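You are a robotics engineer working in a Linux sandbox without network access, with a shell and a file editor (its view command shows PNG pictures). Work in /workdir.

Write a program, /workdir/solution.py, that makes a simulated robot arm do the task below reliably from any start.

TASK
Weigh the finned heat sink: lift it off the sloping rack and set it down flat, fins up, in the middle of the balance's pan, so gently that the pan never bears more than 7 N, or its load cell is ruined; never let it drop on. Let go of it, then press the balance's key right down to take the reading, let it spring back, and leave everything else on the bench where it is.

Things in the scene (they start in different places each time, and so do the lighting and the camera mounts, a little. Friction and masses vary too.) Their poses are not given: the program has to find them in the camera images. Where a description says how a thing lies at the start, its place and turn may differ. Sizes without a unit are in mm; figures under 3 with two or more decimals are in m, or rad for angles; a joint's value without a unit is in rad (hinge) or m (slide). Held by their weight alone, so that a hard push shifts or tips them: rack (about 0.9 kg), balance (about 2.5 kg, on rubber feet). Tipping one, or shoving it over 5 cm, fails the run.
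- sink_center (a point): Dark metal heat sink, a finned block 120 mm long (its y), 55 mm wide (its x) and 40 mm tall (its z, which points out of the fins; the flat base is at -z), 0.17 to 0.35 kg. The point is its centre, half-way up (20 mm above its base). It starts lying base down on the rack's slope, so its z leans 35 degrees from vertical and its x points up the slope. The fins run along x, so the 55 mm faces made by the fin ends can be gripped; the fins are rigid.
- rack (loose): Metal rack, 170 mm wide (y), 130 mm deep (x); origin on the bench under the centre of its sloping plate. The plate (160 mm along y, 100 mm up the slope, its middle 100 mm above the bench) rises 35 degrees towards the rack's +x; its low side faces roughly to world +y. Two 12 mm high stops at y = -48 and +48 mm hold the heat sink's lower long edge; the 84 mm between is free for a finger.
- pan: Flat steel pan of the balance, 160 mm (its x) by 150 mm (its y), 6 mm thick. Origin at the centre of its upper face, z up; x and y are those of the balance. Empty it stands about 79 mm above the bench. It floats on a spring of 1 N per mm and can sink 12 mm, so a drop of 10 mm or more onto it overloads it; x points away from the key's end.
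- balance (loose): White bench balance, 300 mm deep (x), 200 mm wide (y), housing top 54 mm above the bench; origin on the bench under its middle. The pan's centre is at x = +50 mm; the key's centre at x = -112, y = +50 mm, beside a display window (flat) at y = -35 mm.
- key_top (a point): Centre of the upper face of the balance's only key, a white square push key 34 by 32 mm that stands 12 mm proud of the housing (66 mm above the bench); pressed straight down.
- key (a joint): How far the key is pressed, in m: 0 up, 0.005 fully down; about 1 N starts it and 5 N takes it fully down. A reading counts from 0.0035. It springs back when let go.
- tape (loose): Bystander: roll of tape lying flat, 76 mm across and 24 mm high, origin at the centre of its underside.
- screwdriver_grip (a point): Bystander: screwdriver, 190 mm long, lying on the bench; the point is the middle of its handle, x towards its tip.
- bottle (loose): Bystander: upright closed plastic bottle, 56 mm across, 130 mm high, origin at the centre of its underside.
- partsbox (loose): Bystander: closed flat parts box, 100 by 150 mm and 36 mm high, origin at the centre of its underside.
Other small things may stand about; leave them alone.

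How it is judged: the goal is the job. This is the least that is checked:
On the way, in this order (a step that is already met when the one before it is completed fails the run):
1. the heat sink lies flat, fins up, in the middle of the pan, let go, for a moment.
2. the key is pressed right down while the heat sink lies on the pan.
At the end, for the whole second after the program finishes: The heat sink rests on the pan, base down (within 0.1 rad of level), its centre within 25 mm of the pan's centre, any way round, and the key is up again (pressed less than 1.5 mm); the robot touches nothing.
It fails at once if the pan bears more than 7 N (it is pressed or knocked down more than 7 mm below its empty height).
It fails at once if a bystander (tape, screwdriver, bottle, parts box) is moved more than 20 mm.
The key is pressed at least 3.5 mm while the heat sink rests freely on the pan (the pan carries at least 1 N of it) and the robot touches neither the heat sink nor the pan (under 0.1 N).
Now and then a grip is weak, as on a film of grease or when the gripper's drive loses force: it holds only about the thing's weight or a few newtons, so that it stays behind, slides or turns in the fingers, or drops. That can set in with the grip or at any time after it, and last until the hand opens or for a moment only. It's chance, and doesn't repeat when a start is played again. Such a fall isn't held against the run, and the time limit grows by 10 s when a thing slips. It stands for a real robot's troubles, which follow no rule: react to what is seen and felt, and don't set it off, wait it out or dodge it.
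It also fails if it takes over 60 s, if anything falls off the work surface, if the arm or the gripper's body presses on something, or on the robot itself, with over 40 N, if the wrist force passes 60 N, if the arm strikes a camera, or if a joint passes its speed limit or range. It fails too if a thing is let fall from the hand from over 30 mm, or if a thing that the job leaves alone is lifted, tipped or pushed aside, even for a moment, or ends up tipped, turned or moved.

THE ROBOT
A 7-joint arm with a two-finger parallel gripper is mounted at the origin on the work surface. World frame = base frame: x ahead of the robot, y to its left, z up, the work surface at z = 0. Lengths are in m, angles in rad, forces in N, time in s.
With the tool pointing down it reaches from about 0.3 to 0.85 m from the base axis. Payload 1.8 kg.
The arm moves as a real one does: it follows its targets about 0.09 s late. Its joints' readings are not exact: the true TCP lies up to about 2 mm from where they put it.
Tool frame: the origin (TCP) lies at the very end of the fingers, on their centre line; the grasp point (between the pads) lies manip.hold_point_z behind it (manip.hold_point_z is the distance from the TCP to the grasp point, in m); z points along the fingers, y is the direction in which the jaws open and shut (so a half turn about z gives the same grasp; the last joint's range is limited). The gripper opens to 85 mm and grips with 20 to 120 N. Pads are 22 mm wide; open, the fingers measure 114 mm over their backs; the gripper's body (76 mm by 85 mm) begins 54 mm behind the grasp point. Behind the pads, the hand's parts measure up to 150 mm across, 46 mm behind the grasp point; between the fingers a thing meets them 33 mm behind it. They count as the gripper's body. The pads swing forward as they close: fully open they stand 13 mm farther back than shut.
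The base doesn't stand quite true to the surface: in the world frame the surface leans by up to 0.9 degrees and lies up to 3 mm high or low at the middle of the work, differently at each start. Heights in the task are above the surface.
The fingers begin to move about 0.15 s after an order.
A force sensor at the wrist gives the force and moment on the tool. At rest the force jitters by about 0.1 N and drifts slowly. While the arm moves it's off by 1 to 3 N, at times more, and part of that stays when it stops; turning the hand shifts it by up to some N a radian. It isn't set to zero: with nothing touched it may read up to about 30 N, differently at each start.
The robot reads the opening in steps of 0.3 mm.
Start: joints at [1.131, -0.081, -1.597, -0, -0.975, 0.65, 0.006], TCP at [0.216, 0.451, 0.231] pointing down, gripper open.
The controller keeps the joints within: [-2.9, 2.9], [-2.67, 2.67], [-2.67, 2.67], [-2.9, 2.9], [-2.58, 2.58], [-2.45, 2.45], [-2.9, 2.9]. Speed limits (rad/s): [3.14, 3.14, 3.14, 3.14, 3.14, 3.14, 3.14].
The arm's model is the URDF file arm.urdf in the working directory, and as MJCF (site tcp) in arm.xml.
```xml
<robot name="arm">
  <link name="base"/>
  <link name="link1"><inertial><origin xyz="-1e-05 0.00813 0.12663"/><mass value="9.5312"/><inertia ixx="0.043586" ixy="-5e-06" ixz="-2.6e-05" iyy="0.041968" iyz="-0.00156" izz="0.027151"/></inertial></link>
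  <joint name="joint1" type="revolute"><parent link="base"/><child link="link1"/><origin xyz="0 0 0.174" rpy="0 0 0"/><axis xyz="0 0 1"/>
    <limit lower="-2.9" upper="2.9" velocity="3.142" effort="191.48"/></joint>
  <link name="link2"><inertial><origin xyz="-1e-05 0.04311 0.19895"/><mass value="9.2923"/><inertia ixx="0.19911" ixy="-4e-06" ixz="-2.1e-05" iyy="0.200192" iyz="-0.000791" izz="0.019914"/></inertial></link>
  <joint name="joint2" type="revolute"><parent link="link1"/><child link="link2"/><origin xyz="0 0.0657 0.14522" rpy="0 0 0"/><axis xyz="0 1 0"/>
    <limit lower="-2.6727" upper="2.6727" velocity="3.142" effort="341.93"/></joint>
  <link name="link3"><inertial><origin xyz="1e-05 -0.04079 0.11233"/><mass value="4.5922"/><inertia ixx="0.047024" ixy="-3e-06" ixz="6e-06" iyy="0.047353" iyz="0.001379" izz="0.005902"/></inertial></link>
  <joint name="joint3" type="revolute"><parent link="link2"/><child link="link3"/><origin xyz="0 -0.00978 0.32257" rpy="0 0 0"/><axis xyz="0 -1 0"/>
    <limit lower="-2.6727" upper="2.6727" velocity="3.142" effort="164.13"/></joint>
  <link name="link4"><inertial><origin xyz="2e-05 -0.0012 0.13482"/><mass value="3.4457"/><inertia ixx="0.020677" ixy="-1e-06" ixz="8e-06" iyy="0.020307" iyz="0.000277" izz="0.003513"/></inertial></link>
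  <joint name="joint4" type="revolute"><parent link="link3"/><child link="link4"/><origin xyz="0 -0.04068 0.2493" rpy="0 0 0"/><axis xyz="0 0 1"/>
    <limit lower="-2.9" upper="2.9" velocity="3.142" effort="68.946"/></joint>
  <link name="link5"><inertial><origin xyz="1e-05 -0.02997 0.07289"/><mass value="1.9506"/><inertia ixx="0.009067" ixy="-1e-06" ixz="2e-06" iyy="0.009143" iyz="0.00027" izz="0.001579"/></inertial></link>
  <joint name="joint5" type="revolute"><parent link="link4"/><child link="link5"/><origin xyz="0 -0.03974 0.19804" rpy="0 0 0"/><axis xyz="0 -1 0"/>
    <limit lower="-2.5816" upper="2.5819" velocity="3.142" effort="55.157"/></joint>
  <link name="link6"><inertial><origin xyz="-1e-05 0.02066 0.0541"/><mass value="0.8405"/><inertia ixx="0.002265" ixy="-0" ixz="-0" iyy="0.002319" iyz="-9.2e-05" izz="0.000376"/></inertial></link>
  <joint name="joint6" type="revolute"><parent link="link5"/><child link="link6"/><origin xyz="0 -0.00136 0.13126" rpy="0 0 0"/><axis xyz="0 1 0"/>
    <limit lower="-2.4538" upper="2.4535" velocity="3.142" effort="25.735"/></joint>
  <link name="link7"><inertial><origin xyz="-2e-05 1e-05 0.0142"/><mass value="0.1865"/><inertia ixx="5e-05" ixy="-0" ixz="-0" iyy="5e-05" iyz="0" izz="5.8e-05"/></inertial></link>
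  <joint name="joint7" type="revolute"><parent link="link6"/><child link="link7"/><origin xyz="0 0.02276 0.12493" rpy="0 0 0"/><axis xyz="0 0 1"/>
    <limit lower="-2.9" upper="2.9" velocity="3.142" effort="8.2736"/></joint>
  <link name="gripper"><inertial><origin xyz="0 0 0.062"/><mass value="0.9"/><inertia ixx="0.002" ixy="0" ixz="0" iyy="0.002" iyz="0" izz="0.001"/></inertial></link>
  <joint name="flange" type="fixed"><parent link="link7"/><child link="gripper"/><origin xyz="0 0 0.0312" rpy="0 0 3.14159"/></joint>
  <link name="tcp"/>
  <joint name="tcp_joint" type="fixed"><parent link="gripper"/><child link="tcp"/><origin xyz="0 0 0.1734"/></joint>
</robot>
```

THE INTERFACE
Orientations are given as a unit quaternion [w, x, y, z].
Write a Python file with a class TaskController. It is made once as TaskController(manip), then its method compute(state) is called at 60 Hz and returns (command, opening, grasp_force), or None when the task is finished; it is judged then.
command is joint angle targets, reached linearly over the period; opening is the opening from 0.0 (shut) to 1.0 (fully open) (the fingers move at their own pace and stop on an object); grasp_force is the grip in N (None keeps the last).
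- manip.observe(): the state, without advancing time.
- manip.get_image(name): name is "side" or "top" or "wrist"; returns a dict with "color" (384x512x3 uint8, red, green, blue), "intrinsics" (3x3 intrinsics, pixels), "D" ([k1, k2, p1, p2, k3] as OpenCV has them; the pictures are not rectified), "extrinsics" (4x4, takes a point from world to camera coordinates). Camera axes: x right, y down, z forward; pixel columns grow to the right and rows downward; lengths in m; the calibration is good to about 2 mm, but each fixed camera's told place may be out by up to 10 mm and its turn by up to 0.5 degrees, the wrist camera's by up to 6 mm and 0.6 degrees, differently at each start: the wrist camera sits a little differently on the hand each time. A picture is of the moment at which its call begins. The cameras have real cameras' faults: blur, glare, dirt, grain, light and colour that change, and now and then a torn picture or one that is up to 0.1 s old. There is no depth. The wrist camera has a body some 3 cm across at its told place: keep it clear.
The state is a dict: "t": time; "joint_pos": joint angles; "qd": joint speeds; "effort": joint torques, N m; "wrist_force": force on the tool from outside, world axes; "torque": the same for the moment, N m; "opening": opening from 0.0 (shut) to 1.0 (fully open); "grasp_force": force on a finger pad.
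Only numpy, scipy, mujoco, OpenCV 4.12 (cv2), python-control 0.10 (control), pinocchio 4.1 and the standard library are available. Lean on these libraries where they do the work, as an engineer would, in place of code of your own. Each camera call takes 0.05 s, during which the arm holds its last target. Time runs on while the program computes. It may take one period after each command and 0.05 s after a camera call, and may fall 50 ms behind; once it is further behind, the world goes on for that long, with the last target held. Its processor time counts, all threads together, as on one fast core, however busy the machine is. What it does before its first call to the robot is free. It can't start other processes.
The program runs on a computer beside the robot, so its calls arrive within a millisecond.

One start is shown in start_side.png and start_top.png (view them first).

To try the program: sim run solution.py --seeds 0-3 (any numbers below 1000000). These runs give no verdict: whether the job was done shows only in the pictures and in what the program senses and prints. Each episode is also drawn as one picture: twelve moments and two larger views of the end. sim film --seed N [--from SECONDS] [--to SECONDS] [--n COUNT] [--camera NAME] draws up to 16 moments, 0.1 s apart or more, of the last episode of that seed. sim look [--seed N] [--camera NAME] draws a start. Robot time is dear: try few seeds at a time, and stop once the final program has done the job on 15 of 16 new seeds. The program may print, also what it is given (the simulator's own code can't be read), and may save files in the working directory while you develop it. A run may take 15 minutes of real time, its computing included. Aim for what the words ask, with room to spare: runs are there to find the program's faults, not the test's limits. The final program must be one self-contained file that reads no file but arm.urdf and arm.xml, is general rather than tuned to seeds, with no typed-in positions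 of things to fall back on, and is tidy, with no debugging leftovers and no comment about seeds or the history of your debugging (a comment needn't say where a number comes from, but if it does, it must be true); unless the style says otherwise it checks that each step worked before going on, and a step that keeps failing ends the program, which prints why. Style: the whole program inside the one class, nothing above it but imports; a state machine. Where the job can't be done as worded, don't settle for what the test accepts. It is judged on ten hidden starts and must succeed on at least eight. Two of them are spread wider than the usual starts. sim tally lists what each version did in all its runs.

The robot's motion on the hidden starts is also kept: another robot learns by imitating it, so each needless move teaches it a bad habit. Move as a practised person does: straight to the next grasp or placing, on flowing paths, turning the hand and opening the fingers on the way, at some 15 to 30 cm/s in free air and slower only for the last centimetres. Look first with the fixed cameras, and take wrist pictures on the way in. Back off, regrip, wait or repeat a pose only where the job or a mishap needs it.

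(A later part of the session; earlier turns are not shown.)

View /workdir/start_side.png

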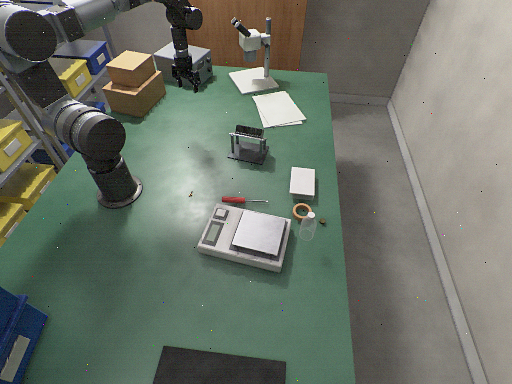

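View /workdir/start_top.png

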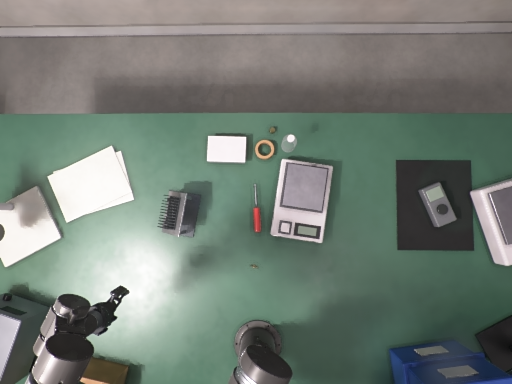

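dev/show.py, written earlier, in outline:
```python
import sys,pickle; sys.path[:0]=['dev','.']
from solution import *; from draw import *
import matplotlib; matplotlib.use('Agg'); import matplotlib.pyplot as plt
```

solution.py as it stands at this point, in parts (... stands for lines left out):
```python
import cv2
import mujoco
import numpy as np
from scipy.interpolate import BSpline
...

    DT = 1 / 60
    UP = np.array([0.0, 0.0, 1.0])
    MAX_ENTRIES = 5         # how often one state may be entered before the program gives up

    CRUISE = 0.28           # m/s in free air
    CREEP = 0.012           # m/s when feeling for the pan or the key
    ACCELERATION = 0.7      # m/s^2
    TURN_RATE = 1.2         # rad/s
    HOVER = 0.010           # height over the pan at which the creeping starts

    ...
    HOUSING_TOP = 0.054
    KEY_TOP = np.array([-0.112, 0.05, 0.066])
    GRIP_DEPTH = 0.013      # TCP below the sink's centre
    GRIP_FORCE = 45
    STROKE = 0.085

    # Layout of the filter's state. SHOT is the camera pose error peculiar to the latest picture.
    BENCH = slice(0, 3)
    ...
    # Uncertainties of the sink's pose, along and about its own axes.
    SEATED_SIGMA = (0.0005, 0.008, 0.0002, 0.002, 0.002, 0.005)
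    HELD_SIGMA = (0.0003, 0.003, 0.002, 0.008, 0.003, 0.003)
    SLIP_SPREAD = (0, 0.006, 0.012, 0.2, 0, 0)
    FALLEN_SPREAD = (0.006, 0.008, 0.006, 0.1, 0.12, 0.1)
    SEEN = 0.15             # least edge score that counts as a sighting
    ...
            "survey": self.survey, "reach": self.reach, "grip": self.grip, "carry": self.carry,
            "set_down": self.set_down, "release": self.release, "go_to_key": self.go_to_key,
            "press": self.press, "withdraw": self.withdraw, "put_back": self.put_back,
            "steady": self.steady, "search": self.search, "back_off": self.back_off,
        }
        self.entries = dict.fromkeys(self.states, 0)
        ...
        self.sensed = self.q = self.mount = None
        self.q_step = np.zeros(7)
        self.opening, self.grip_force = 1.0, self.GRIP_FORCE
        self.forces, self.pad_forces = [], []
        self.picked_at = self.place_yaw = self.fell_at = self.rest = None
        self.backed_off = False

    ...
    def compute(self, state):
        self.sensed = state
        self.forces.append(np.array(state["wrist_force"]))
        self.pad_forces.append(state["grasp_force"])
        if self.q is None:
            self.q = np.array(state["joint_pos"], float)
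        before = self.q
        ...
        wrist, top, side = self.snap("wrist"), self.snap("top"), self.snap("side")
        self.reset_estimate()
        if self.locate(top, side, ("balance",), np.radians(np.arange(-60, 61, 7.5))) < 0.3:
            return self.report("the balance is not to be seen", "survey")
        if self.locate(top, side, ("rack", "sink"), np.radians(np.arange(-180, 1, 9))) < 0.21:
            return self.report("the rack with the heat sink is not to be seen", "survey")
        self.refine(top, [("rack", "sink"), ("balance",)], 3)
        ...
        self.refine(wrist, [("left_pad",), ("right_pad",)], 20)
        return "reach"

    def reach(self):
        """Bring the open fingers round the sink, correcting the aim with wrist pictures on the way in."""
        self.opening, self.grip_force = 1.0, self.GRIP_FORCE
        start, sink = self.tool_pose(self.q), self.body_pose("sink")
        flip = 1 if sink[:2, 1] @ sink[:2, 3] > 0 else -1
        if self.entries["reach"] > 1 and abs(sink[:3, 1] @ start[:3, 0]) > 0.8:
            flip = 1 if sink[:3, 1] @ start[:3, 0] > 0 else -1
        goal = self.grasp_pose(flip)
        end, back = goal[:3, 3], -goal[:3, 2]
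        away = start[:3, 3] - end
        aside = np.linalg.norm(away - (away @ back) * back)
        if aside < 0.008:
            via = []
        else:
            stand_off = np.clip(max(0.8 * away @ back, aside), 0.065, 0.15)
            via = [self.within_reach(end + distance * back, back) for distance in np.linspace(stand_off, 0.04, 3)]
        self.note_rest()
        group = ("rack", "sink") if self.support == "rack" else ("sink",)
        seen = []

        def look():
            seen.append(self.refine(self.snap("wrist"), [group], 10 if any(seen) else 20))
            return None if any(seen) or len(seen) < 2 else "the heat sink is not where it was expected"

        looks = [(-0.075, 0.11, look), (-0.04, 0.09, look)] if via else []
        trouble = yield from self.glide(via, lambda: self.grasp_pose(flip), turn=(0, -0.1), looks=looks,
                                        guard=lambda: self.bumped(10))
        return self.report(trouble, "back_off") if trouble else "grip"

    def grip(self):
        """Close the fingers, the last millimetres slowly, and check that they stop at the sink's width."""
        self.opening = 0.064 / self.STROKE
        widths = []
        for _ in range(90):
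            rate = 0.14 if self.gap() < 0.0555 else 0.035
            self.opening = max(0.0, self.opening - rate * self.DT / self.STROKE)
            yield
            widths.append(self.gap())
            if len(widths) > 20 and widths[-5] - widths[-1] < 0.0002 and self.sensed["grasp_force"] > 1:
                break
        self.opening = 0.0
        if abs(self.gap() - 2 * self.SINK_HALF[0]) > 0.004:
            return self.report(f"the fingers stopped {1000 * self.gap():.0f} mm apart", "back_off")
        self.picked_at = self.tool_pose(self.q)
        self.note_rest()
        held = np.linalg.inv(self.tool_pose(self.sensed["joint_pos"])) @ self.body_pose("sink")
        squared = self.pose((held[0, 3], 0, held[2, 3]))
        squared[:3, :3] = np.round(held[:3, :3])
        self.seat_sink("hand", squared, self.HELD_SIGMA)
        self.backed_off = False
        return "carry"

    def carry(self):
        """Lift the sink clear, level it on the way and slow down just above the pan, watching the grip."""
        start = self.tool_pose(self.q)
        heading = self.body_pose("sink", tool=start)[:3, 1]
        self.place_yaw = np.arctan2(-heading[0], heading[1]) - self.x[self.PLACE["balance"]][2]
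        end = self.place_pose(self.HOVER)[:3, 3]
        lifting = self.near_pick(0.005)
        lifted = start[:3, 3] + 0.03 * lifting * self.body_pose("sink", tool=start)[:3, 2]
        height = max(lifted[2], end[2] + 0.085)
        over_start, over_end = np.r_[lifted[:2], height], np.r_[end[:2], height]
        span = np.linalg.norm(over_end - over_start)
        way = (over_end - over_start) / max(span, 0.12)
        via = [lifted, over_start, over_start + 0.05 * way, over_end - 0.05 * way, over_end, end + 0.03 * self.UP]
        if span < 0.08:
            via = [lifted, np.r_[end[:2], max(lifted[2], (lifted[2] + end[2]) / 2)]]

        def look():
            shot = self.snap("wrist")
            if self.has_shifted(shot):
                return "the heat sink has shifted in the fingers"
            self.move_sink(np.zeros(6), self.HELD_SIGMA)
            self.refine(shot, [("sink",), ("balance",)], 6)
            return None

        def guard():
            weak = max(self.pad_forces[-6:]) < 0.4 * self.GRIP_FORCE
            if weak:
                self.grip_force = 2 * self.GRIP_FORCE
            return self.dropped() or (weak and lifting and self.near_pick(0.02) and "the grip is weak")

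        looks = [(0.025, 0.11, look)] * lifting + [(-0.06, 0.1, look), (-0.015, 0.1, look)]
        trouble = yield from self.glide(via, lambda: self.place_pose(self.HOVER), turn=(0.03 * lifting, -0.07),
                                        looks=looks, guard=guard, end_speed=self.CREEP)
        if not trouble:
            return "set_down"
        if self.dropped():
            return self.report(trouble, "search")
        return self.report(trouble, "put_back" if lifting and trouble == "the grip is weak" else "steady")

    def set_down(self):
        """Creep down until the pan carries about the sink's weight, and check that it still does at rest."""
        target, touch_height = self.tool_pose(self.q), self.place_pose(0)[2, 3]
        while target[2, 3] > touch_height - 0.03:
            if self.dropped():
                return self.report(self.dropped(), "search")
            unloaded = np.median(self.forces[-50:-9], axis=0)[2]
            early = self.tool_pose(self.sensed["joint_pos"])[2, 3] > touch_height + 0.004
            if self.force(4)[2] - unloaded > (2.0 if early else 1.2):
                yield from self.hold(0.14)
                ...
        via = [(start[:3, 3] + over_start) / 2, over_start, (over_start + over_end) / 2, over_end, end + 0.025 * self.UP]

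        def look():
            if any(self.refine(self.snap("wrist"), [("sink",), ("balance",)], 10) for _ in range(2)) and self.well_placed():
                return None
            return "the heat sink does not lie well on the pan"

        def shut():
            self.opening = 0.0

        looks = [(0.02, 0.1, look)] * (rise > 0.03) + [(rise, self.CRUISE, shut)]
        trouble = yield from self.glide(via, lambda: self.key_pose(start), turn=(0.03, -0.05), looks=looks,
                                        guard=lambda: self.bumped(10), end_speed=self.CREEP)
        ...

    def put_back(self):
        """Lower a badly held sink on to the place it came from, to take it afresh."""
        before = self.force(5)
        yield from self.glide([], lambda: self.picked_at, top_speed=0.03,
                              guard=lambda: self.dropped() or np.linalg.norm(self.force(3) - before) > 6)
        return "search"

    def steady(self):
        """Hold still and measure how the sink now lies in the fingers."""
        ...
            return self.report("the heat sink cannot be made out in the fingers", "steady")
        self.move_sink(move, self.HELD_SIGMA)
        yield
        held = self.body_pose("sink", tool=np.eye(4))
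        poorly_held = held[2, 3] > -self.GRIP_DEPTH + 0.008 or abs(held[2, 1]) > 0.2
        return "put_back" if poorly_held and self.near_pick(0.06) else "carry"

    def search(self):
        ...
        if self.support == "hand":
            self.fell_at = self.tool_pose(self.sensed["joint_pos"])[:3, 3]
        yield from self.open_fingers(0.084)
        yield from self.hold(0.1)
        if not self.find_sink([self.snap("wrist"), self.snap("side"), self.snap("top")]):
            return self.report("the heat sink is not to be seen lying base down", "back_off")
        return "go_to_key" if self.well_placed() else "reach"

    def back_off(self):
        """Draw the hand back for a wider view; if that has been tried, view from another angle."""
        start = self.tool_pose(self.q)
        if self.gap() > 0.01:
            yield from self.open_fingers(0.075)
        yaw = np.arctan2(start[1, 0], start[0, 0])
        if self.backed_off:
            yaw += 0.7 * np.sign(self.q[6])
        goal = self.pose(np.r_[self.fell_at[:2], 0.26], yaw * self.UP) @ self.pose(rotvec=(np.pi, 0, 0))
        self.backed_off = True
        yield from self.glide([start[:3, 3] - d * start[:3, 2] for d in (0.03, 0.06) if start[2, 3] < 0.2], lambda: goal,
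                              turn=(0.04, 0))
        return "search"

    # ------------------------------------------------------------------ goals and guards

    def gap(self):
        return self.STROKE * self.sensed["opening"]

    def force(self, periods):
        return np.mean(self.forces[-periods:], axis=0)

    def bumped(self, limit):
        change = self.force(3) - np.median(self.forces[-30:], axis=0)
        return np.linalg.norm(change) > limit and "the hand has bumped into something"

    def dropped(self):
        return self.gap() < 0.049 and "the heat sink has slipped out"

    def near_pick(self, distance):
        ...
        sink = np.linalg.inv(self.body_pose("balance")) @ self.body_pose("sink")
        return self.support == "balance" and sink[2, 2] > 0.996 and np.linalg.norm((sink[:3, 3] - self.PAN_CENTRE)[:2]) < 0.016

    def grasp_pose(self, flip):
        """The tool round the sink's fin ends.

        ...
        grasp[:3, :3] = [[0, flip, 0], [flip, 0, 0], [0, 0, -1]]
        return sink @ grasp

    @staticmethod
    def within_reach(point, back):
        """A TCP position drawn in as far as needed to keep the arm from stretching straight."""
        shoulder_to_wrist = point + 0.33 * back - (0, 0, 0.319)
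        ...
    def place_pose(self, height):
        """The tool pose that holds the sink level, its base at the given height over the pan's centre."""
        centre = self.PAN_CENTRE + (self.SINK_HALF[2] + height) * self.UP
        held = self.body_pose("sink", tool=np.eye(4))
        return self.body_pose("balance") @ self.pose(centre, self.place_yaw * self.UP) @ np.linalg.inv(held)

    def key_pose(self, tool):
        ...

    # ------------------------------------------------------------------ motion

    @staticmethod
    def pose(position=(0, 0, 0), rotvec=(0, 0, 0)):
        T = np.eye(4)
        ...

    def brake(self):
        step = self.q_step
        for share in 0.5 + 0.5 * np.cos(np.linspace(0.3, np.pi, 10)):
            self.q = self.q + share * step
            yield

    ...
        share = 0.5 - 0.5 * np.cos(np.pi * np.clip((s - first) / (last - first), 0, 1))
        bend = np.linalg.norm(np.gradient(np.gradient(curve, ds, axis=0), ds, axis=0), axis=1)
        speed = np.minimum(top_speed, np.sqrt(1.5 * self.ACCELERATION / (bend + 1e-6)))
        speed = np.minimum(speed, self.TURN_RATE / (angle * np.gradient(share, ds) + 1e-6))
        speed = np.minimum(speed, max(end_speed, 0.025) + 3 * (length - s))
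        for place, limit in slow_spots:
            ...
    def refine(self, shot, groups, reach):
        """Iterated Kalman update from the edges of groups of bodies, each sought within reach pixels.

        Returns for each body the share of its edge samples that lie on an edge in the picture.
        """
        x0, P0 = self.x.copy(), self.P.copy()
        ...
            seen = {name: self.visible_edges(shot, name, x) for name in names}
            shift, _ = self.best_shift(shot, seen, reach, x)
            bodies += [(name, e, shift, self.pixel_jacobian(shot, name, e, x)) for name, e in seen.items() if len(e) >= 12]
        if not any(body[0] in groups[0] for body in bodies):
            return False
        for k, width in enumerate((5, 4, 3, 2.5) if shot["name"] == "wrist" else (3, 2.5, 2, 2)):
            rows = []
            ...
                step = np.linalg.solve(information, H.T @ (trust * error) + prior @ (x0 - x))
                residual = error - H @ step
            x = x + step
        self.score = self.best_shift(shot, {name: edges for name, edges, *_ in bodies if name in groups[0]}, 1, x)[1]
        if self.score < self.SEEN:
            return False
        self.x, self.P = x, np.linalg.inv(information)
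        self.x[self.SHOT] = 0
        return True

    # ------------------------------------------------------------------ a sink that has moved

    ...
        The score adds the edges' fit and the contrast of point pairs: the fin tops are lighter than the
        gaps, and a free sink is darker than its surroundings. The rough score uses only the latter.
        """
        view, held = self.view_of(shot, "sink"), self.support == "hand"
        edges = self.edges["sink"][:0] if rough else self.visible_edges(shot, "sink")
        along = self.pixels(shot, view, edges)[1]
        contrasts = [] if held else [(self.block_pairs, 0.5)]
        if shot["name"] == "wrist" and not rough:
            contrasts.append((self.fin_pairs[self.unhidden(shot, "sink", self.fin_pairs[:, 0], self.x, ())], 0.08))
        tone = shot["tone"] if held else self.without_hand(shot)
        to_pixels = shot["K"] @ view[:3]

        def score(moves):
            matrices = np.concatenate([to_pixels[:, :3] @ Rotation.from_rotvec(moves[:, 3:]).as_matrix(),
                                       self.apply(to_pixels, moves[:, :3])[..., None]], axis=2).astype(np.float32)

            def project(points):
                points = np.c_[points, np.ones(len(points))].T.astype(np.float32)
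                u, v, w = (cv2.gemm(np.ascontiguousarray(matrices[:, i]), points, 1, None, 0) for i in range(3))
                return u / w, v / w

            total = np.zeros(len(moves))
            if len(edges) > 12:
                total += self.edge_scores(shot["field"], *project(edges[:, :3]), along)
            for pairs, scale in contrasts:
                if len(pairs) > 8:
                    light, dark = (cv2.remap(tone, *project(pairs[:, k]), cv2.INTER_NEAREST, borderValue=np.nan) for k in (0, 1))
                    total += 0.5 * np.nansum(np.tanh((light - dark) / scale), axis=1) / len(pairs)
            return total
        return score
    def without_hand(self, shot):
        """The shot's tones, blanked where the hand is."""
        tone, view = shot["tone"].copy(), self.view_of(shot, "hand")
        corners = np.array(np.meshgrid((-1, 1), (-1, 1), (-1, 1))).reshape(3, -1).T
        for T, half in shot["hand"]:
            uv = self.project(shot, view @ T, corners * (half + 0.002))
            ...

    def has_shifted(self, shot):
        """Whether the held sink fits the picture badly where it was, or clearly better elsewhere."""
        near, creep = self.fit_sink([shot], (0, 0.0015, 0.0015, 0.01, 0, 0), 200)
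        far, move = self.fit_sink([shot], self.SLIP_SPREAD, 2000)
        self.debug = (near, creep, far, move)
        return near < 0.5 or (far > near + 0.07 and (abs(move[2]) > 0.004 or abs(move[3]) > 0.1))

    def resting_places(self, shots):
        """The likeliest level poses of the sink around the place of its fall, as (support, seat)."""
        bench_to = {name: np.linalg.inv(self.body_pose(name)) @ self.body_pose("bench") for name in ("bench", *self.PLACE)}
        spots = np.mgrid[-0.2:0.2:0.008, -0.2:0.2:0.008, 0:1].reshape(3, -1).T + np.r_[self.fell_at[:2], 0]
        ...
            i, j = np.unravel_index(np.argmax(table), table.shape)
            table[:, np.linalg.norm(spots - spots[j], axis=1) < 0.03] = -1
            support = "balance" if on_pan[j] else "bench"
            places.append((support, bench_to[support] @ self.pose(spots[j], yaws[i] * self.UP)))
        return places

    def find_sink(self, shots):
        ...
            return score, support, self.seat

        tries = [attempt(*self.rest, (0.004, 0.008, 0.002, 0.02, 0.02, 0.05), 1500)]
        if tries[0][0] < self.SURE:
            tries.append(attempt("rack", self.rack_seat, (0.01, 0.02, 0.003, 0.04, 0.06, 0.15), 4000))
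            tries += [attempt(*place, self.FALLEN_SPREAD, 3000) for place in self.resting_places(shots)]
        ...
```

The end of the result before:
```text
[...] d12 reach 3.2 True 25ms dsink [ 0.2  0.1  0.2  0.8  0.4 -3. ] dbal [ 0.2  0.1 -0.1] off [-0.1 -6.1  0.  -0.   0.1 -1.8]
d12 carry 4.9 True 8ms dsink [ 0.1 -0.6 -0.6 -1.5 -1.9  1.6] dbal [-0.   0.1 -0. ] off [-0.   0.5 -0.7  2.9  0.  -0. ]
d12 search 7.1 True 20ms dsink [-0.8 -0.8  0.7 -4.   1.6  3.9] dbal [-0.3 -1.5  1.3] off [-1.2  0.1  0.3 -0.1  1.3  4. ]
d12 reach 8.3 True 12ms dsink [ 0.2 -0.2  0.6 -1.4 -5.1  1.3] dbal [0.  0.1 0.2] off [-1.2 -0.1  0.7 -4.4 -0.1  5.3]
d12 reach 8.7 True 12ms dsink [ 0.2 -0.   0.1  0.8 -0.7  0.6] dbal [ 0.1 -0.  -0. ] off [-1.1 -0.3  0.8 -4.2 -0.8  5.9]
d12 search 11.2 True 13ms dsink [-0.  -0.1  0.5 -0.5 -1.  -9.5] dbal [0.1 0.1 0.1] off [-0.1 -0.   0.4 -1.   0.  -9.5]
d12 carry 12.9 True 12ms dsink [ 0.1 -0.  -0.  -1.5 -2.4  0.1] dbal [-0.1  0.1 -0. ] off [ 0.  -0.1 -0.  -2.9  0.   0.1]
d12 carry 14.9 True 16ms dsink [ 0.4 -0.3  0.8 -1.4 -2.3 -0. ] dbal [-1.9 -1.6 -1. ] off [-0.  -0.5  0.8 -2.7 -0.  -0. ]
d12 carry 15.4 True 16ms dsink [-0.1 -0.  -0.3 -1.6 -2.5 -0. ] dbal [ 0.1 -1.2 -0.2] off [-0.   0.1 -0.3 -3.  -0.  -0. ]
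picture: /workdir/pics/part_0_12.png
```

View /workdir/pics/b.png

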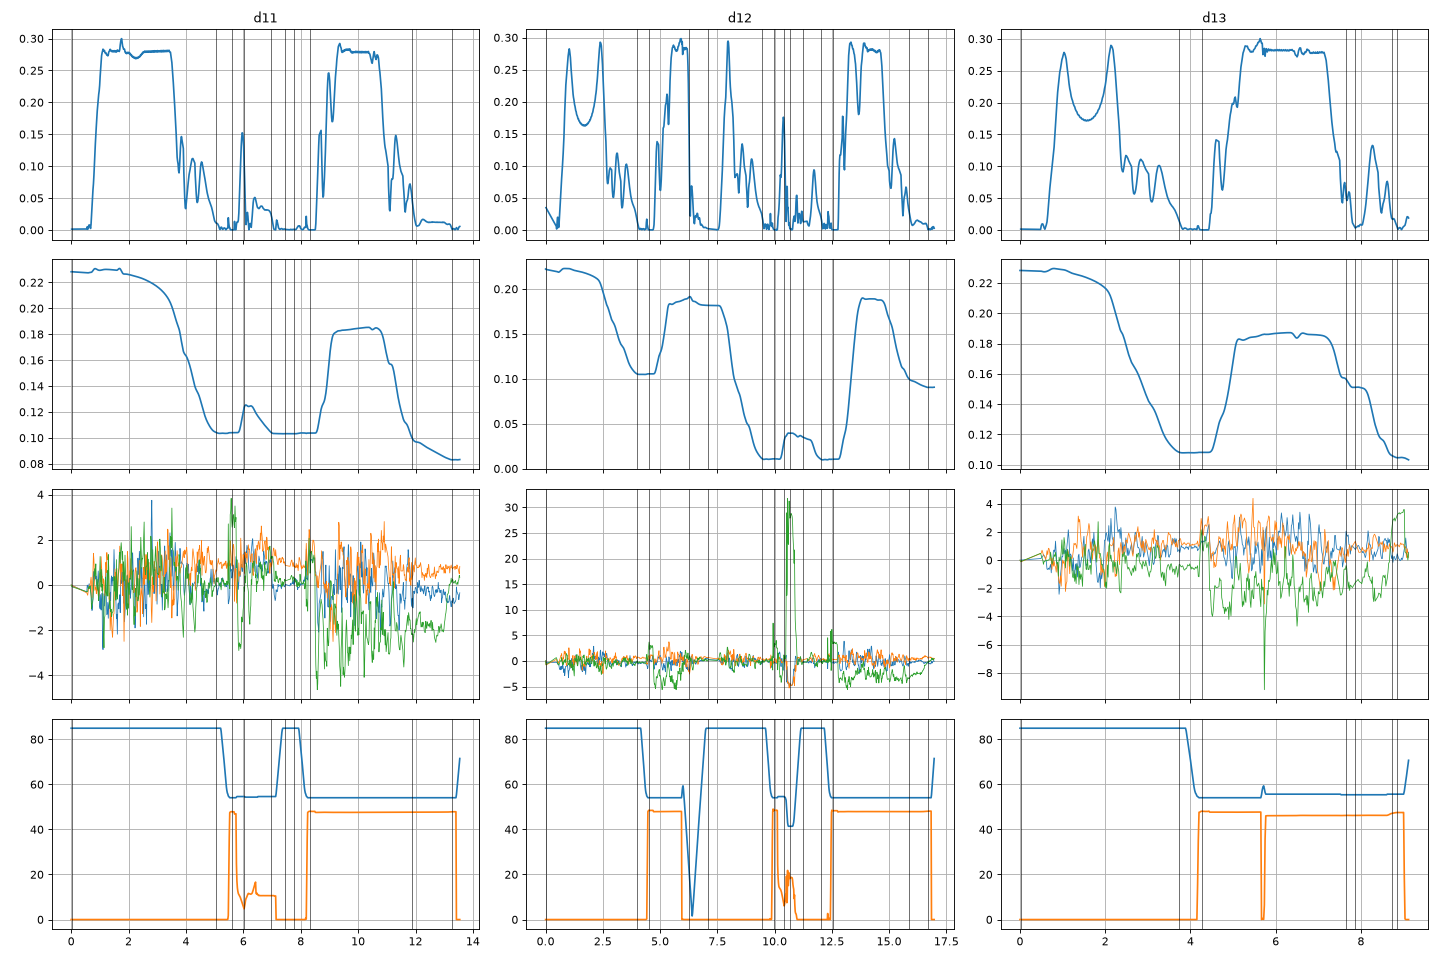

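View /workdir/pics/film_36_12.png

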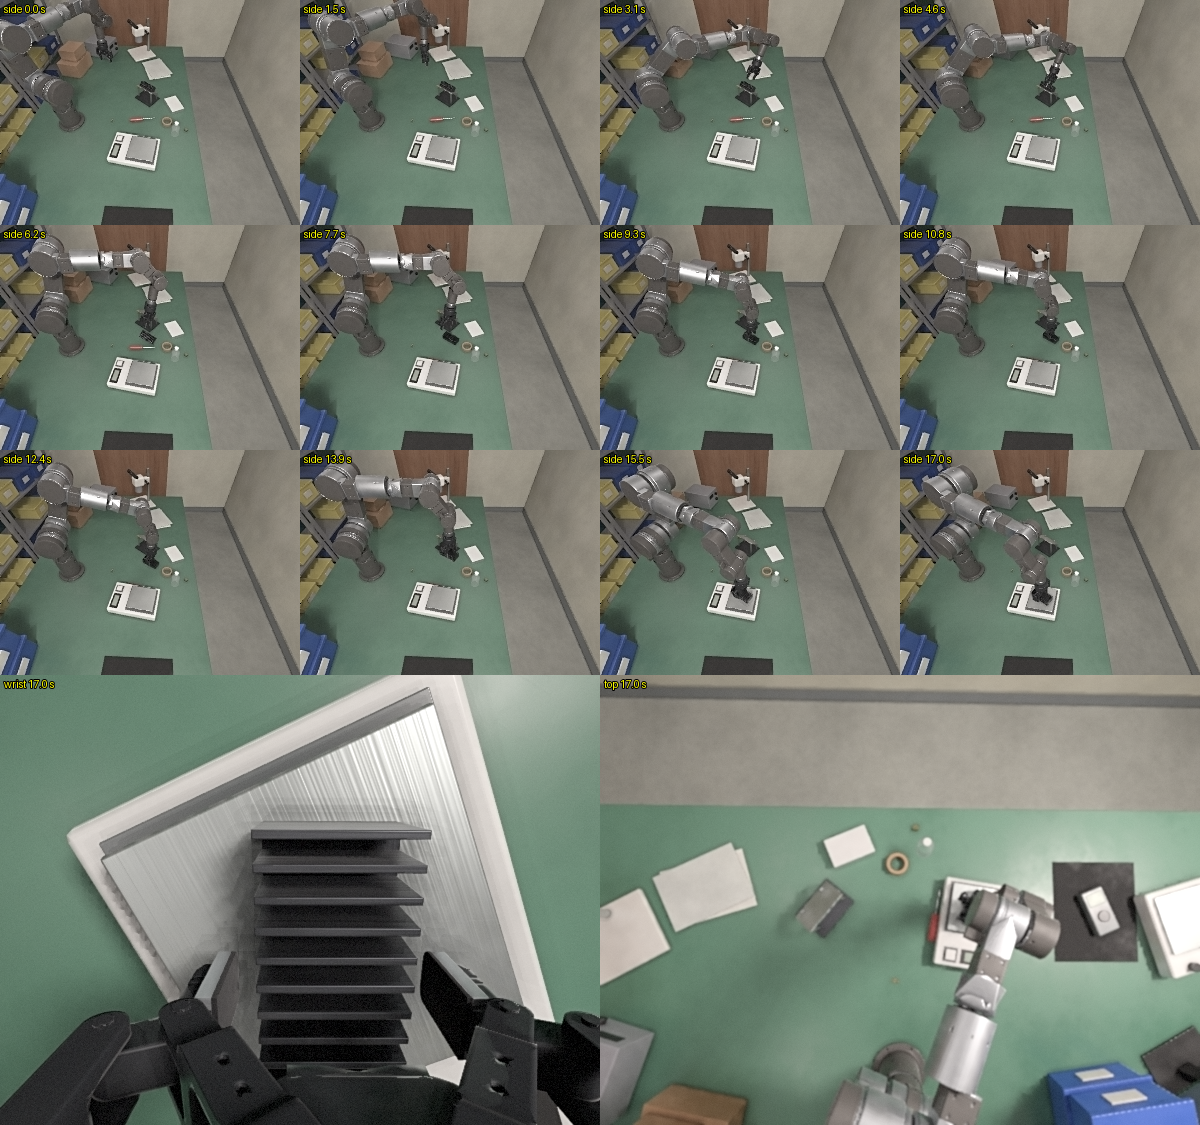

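```bash
cd /workdir; python - <<'E'
s=open('solution.py').read()
def rep(a,b):
    global s
    assert s.count(a)==1,(s.count(a),a); s=s.replace(a,b)
def between(a,b,new):
    global s
    i=s.index(a); j=s.index(b,i) if b else len(s); s=s[:i]+new+s[j:]

between('''    def reach(self):''','''    def set_down(self):''','''    def reach(self):
        """Bring the open fingers round the sink, correcting the aim with a wrist picture on the way in."""
        self.opening, self.grip_force = 1.0, self.GRIP_FORCE
        self.note_rest()
        start = self.tool_pose(self.q)
        grasp = self.choose_grasp(start)
        goal = self.body_pose("sink") @ grasp
        end, back = goal[:3, 3], -goal[:3, 2]
        away = start[:3, 3] - end
        aside = np.linalg.norm(away - (away @ back) * back)
        via = []
        if aside > 0.008 or away @ back > 0.06:
            stand_off = np.clip(max(0.8 * away @ back, aside), 0.065, 0.15)
            via = [self.within_reach(end + distance * back, back) for distance in np.linspace(stand_off, 0.04, 3)]
        if away @ back < 0.05 and aside > 0.008:
            via.insert(0, start[:3, 3] - 0.05 * start[:3, 2])
        group = ("rack", "sink") if self.support == "rack" else ("sink",)
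        scores = []

        def look():
            if max(scores, default=0) < 0.3:
                scores.append(self.refine(self.snap("wrist"), [group], 20 if self.support == "rack" else 8))
            return len(scores) > 1 and max(scores) < self.SEEN and "the heat sink is not where it was expected"

        looks = [(-0.07, 0.11, look), (-0.045, 0.11, look)] if via else []
        trouble = yield from self.glide(via, lambda: self.body_pose("sink") @ grasp, turn=(0, -0.1), looks=looks,
                                        guard=lambda: self.bumped(10))
        return self.report(trouble, "back_off") if trouble else "grip"

    def grip(self):
        """Close the fingers, the last millimetres slowly, and check that they stop at the sink's width."""
        on_side = self.on_side()
        self.width = 2 * self.SINK_HALF[2 if on_side else 0]
        self.opening = (self.width + 0.009) / self.STROKE
        firm, gaps = (self.width - 0.015) / self.STROKE, []
        for _ in range(90):
            rate = 0.14 if self.gap() < self.width + 0.0005 else 0.035
            self.opening = max(firm, self.opening - rate * self.DT / self.STROKE)
            yield
            gaps.append(self.gap())
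            if len(gaps) > 20 and gaps[-5] - gaps[-1] < 0.0002 and self.sensed["grasp_force"] > 1:
                break
        self.opening = firm
        if abs(self.gap() - self.width) > 0.004:
            return self.report(f"the fingers stopped {1000 * self.gap():.0f} mm apart", "back_off")
        self.picked_at, self.backed_off = self.tool_pose(self.q), False
        self.note_rest()
        if on_side:
            return "roll"
        # The pads centre the sink and square its fin ends to themselves.
        held = np.linalg.inv(self.tool_pose(self.sensed["joint_pos"])) @ self.body_pose("sink")
        held[:3, :3] = Rotation.align_vectors([(0, np.sign(held[1, 0]), 0), held[:3, 2]], np.eye(3)[[0, 2]],
                                              weights=(np.inf, 1))[0].as_matrix()
        held[1, 3] = 0
        self.seat_sink("hand", held, self.HELD_SIGMA)
        return "carry"

    def carry(self):
        """Lift the sink clear, level it on the way and slow down just above the pan, watching the grip."""
        start = self.tool_pose(self.q)
        sink = self.body_pose("sink", tool=start)
        self.place_yaw = np.arctan2(-sink[0, 1], sink[1, 1]) - self.x[self.PLACE["balance"]][2]
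        end = self.place_pose(self.HOVER)[:3, 3]
        lifting = self.near_pick(0.005)
        lifted = start[:3, 3] + 0.03 * lifting * sink[:3, 2]
        height = max(lifted[2], end[2] + 0.085)
        over_start, over_end = np.r_[lifted[:2], height], np.r_[end[:2], height]
        span = np.linalg.norm(over_end - over_start)
        way = (over_end - over_start) / max(span, 0.12)
        via = [lifted, over_start, over_start + 0.05 * way, over_end - 0.05 * way, over_end, end + 0.03 * self.UP]
        if span < 0.08:
            via = [lifted, np.r_[end[:2], max(lifted[2], (lifted[2] + end[2]) / 2)]]

        def look():
            shot = self.snap("wrist")
            if self.entries["steady"] < 3 and self.has_shifted(shot):
                return "the heat sink has shifted in the fingers"
            self.move_sink(np.zeros(6), self.HELD_SIGMA)
            self.refine(shot, [("sink",), ("balance",)], 6)
            return None

        def guard():
            if self.sensed["grasp_force"] < 0.7 * self.GRIP_FORCE:
                self.grip_force = self.STRONG_GRIP
                if lifting and self.near_pick(0.02):
                    return "the grip is weak"
            over_pan = np.linalg.norm(self.tool_pose(self.q)[:3, 3] - end) < 0.02
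            return self.dropped() or (over_pan and self.force(3)[2] - self.unloaded() > 3 and "the pan is met early")

        looks = [(0.025, 0.11, look)] * lifting + [(-0.06, 0.1, look), (-0.015, 0.1, look)]
        trouble = yield from self.glide(via, lambda: self.place_pose(self.HOVER), turn=(0.03 * lifting, -0.07),
                                        looks=looks, guard=guard, end_speed=self.CREEP)
        if not trouble:
            return "set_down"
        remedies = {"the grip is weak": "put_back", "the pan is met early": "set_down"}
        return self.report(trouble, "search" if self.dropped() else remedies.get(trouble, "steady"))

''')
rep("unloaded = np.median(self.forces[-50:-9], axis=0)[2]\n","unloaded = self.unloaded()\n")
rep('''    def bumped(self''','''    def unloaded(self):
        """The vertical wrist force a moment ago, as the zero for feeling a contact."""
        return np.median(self.forces[-50:-9], axis=0)[2]

    def bumped(self''')
rep("return self.gap() < 0.049 and","return self.gap() < self.width - 0.006 and")
rep("self.picked_at = self.place_yaw =","self.width = self.picked_at = self.place_yaw =")
rep("        self.forces, self.pad_forces = [], []","        self.forces = []")
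rep("""        self.pad_forces.append(state["grasp_force"])\n""","")
rep("    GRIP_FORCE = 45\n","    GRIP_FORCE = 45\n    STRONG_GRIP = 120       # once the grip has been felt to weaken\n")
rep("TURN_RATE = 1.2 ","TURN_RATE = 1.5 ")
rep("speed = np.minimum(speed, self.TURN_RATE / (angle * np.gradient(share, ds) + 1e-6))","speed = np.minimum(speed, self.TURN_RATE / (angle * np.gradient(share, ds).max() + 1e-6))")
rep('''        for share in 0.5 + 0.5 * np.cos(np.linspace(0.3, np.pi, 10)):
''','''        travel = np.linalg.norm(self.difference(self.tool_pose(self.q + step), self.tool_pose(self.q))[:3])
        for share in np.linspace(1, 0, 3 + round(travel / self.DT ** 2 / (2.5 * self.ACCELERATION)))[1:]:
''')
rep('''            if any(self.refine(self.snap("wrist"), [("sink",), ("balance",)], 10) for _ in range(2)) and self.well_placed():
                return None
            return''','''            for _ in range(2):
                shot = self.snap("wrist")
                self.refine(shot, [("sink",), ("balance",)], 10)
                if self.fit_sink([shot], self.NEAR_SPREAD, 300)[0] > self.FOUND and self.well_placed():
                    return None
            return''')
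rep("looks = [(0.02, 0.1, look)] * (rise > 0.03) + [(rise, self.CRUISE, shut)]","looks = [(0.02, 0.1, look)] * bool(rise > 0.03) + [(rise, self.CRUISE, shut)]")
rep("(0, 0.0015, 0.0015, 0.01, 0, 0), 200)","self.NEAR_SPREAD, 300)")
rep("    SLIP_SPREAD =","    NEAR_SPREAD = (0.0005, 0.0015, 0.0015, 0.01, 0, 0)\n    SLIP_SPREAD =")
rep('''        before = self.force(5)
        yield from self.glide([], lambda: self.picked_at, top_speed=0.03,
                              guard=lambda: self.dropped() or np.linalg.norm(self.force(3) - before) > 6)
        return "search"
''','''        yield from self.hold(0.1)
        before = self.force(5)[2]
        yield from self.glide([], lambda: self.picked_at, top_speed=0.025,
                              guard=lambda: self.dropped() or self.force(3)[2] - before > 4.5)
        return "search"

    def roll(self):
        """Tip a sink that lies on its side past its balancing point, so that it settles on its base when let go."""
        start, sink = self.tool_pose(self.q), self.body_pose("sink")
        fins = sink[:3, 2]
        axis = np.cross(fins, self.UP)
        edge = sink[:3, 3] - self.SINK_HALF[2] * fins - self.SINK_HALF[0] * self.UP

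        def rolled(angle, shift):
            return self.pose(edge + shift * fins + 0.002 * self.UP, angle * axis) @ self.pose(-edge)

        shift = max((0, 0.02, 0.04, 0.06, 0.08),
                    key=lambda shift: min(self.clearance(rolled(self.ROLL, shift) @ start), 0.008) - 0.01 * shift)
        goal = rolled(self.ROLL, shift) @ start
        trouble = yield from self.glide([pose[:3, 3] + 0.018 * self.UP for pose in (start, goal)], lambda: goal,
                                        top_speed=0.08, guard=lambda: self.dropped() or self.bumped(10))
        if trouble:
            return self.report(trouble, "back_off")
        self.seat_sink("bench", np.linalg.inv(self.body_pose("bench")) @ rolled(np.pi / 2, shift) @ sink, self.FALLEN_SPREAD)
        self.note_rest()
        return "back_off"
''')
rep('''"steady": self.steady,''','''"roll": self.roll, "steady": self.steady,''')
rep("    STROKE =","    ROLL = 0.85             # rad; a sink on its side tips over at about 0.63\n    STROKE =")
rep("MAX_ENTRIES = 5 ","MAX_ENTRIES = 7 ")
rep("poorly_held = held[2, 3] > -self.GRIP_DEPTH + 0.008 or abs(held[2, 1]) > 0.2\n","poorly_held = move[2] < -0.006 or abs(move[3]) > 0.2\n")
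rep("""        yield
        held = self.body_pose("sink", tool=np.eye(4))
""","")
rep("is not to be seen lying base down","is not to be seen")

between('''    def grasp_pose(self, flip):''','''    @staticmethod
    def within_reach''','''    def on_side(self):
        return abs(self.body_pose("sink")[2, 0]) > 0.85

    def clearance(self, tool):
        """How far the open hand and its camera stay from the rack and the balance."""
        balls = [((0, side * y, z), radius) for side in (-1, 1) for y, z, radius in ((48, -22, 9), (57, -70, 18), (40, -100, 20))]
        balls += [((0, 0, z), 45) for z in (-115, -160, -210)] + [(1000 * self.mount[:3, 3], 22)]
        centres, radii = (np.array(column) / 1000 for column in zip(*balls))
        gaps = []
        for name in self.PLACE:
            for T, half in self.solids[name]:
                local = self.apply(np.linalg.inv(self.body_pose(name) @ T) @ tool, centres)
                gaps.append(np.linalg.norm(np.maximum(np.abs(local) - half, 0), axis=1) - radii)
        return np.min(gaps)

    def choose_grasp(self, tool):
        """The tool's pose in the sink's frame.

        On the rack it is square across the fin ends and a little uphill, so as not to press on the stops.
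        A fallen sink is gripped less deep if it leans, and aslant or off centre if the hand needs the room.
        """
        sink = self.body_pose("sink")
        along = sink[:3, 1] @ tool[:3, 0]
        flip = np.sign(along if self.picked_at is not None and abs(along) > 0.8 else sink[:2, 1] @ sink[:2, 3])
        down = -np.sign(sink[2, 0]) * np.eye(3)[0] if self.on_side() else -self.UP
        square = np.eye(4)
        square[:3, :3] = np.column_stack([(0, flip, 0), np.cross(down, (0, flip, 0)), down])
        if self.support == "rack":
            return self.pose((0.001, 0, -self.GRIP_DEPTH)) @ square
        depth = -0.01 if self.on_side() else max(self.GRIP_DEPTH - 0.002 - 0.025 * abs(sink[2, 0]), 0)

        def option(offset, slant):
            return square @ self.pose((offset, 0, depth - 0.008 * abs(slant)), (0, slant, 0))

        def merit(choice):
            return min(self.clearance(sink @ option(*choice)), 0.006) - 0.05 * abs(choice[0]) - 0.002 * abs(choice[1])

        return option(*max(product((0, -0.015, 0.015, -0.03, 0.03), (0, -0.25, 0.25, -0.5, 0.5)), key=merit))

''')
rep("import cv2\n","from itertools import product\n\nimport cv2\n")
rep("np.array(np.meshgrid((-1, 1), (-1, 1), (-1, 1))).reshape(3, -1).T","np.array(list(product((-1, 1), repeat=3)))")

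# refine returns its score
rep('''        self.score = self.best_shift(''','''        score = self.best_shift(''')
rep('''        if self.score < self.SEEN:
            return False
        self.x, self.P = x, np.linalg.inv(information)
        self.x[self.SHOT] = 0
        return True
''','''        if score > self.SEEN:
            self.x, self.P = x, np.linalg.inv(information)
            self.x[self.SHOT] = 0
        return score
''')
rep('''for body in bodies):
            return False''','''for body in bodies):
            return 0.0''')
rep("Returns for each body the share of its edge samples that lie on an edge in the picture.","Returns the edge score of the first group; a picture with a poor score leaves the estimate as it was.")

# side-lying search
rep('''        rim = [''','''        self.end_pairs = {side: np.array([[(side * half[0], T[1, 3], z), (side * half[0], T[1, 3] + y, z)]
                                          for T, half in fins[1:-1] for z in (0.002, 0.015, 0.017) for y in (-0.0045, 0.0045)])
                          for side in (-1, 1)}
        rim = [''')
between('''        view, held = self.view_of(shot, "sink"), self.support''','''        tone = shot["tone"] if held''','''        view, held = self.view_of(shot, "sink"), self.support == "hand"
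        edges = self.edges["sink"][:0] if rough else self.visible_edges(shot, "sink")
        along = self.pixels(shot, view, edges)[1]
        contrasts = []
        if not held:
            lying = np.array([2, 1, 0] if self.on_side() else [0, 1, 2])
            pairs = (self.block_pairs * self.SINK_HALF[lying] / self.SINK_HALF)[..., lying]
            contrasts.append((pairs, lambda step: np.tanh(step / 0.5)))
        if shot["name"] == "wrist" and not rough:
            towards_eye = -view[:3, 3] @ view[:3, :3] / np.linalg.norm(view[:3, 3])
            faces = [(self.fin_pairs, towards_eye[2], lambda step: np.tanh(step / 0.08))]
            faces += [(pairs, side * towards_eye[0], lambda step: np.tanh((step / 0.15) ** 2)) for side, pairs in self.end_pairs.items()]
            total_facing = sum(facing for _, facing, _ in faces if facing > 0.25)
            for pairs, facing, response in faces:
                if facing > 0.25:
                    share = 1 if held else min(1, 1.2 * facing / total_facing ** 0.5)
                    seen = self.unhidden(shot, "sink", pairs[:, 0], self.x, ())
                    contrasts.append((pairs[seen], lambda step, share=share, response=response: share * response(step)))
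''')
rep("for pairs, scale in contrasts:","for pairs, response in contrasts:")
rep("np.nansum(np.tanh((light - dark) / scale), axis=1)","np.nansum(response(light - dark), axis=1)")
rep('''            places.append((support, bench_to[support] @ self.pose(spots[j], yaws[i] * self.UP)))
''','''            seat = bench_to[support] @ self.pose(spots[j], yaws[i] * self.UP)
            places.append((support, seat))
            if len(places) < 6:
                raised = (self.SINK_HALF[0] - self.SINK_HALF[2]) * self.UP
                places += [(support, seat @ self.pose(raised, (0, side * np.pi / 2, 0))) for side in (-1, 1)]
''')
rep("The likeliest level poses of the sink","The likeliest poses of the sink, on its base or its side,")
rep("if tries[0][0] < self.SURE:","if tries[0][0] < self.SURE or self.backed_off:")
open('solution.py','w').write(s)
E
cat > dev/refind.py <<'E'
import sys,time; sys.path[:0]=['dev','.']
from show import *
ims=[]
for n in sys.argv[1:]:
    L=load(n); c=TaskController(None); last={}; k=0
    for e in L:
        if e[0]=='pic': last[e[1]]=c.develop(*e[1:])
        if e[0]=='fit' and e[7]=='go_to_key':
            c.x,c.P,c.support,c.seat=e[3]; r=c.refine(last['wrist'],e[2],10); print(n,'onpan %.2f %.2f'%(r,c.fit_sink([last['wrist']],c.NEAR_SPREAD,300)[0]))
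        if e[0]=='pre_find' and k<3:
            k+=1; c.x,c.P,c.rest,c.fell_at,c.support,c.seat=e[1:]; c.backed_off=True; t=time.process_time()
            r=c.find_sink([last[q] for q in('wrist','side','top')]); print(n,r,[(float(a),b[0]) for a,b in c.debug],'%.2fs'%(time.process_time()-t),c.body_pose('sink')[:3,3]*1e3,c.body_pose('sink')[:3,2]*100)
            ims+=[draw(c,last['wrist'],['sink'],2,(240,180)),draw(c,last['side'],['sink'],4,(120,90))]
mont(ims,4)
E
OMP_NUM_THREADS=1 python dev/refind.py r{0,1,2,3,4,5,7,8,9} d11 d12 d14
```

View /workdir/pics/a.png

```text
r0 onpan 0.34 1.08
r1 onpan 0.23 0.94
r2 onpan 0.26 1.01
r3 onpan 0.31 1.06
r4 onpan 0.39 1.08
r5 onpan 0.30 0.99
r7 onpan 0.31 1.00
r8 onpan 0.29 0.97
r9 onpan 0.29 0.95
d11 True [(0.68, 'r'), (0.66, 'r'), (0.29, 'b'), (0.29, 'b'), (0.3, 'b'), (0.24, 'b'), (0.23, 'b'), (0.25, 'b'), (0.2, 'b')] 0.66s [ 514.4 -267.3  113.8] [49.8 28.3 82. ]
d12 True [(0.03, 'r'), (0.08, 'r'), (0.75, 'b'), (0.68, 'b'), (0.56, 'b'), (0.34, 'b'), (0.51, 'b'), (0.38, 'b'), (0.27, 'b')] 0.74s [593.   88.4  20.9] [ -0.3   0.4 100. ]
d12 True [(0.65, 'b'), (0.07, 'r'), (0.68, 'b'), (0.56, 'b'), (0.6, 'b'), (0.5, 'b'), (0.38, 'b'), (0.36, 'b'), (0.29, 'b')] 0.74s [593.3  98.2  21.5] [ -0.7   0.3 100. ]
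d14 True [(0.05, 'r'), (0.12, 'r'), (0.99, 'b'), (0.84, 'b'), (0.94, 'b'), (0.88, 'b'), (0.79, 'b'), (0.85, 'b'), (0.72, 'b')] 0.83s [624.2 -81.1  24.2] [-3.4  3.6 99.9]
d14 True [(0.67, 'b'), (0.08, 'r'), (0.7, 'b'), (0.77, 'b'), (0.87, 'b'), (0.66, 'b'), (0.71, 'b'), (0.84, 'b'), (0.29, 'b')] 0.75s [627.  -81.7  24. ] [68.  73.3  1.3]
d14 True [(0.69, 'b'), (0.09, 'r'), (0.78, 'b'), (0.71, 'b'), (0.81, 'b'), (0.53, 'b'), (0.6, 'b'), (0.68, 'b'), (0.71, 'b')] 0.74s [625.5 -86.3  25.5] [70.3 71.1  1.6]
```

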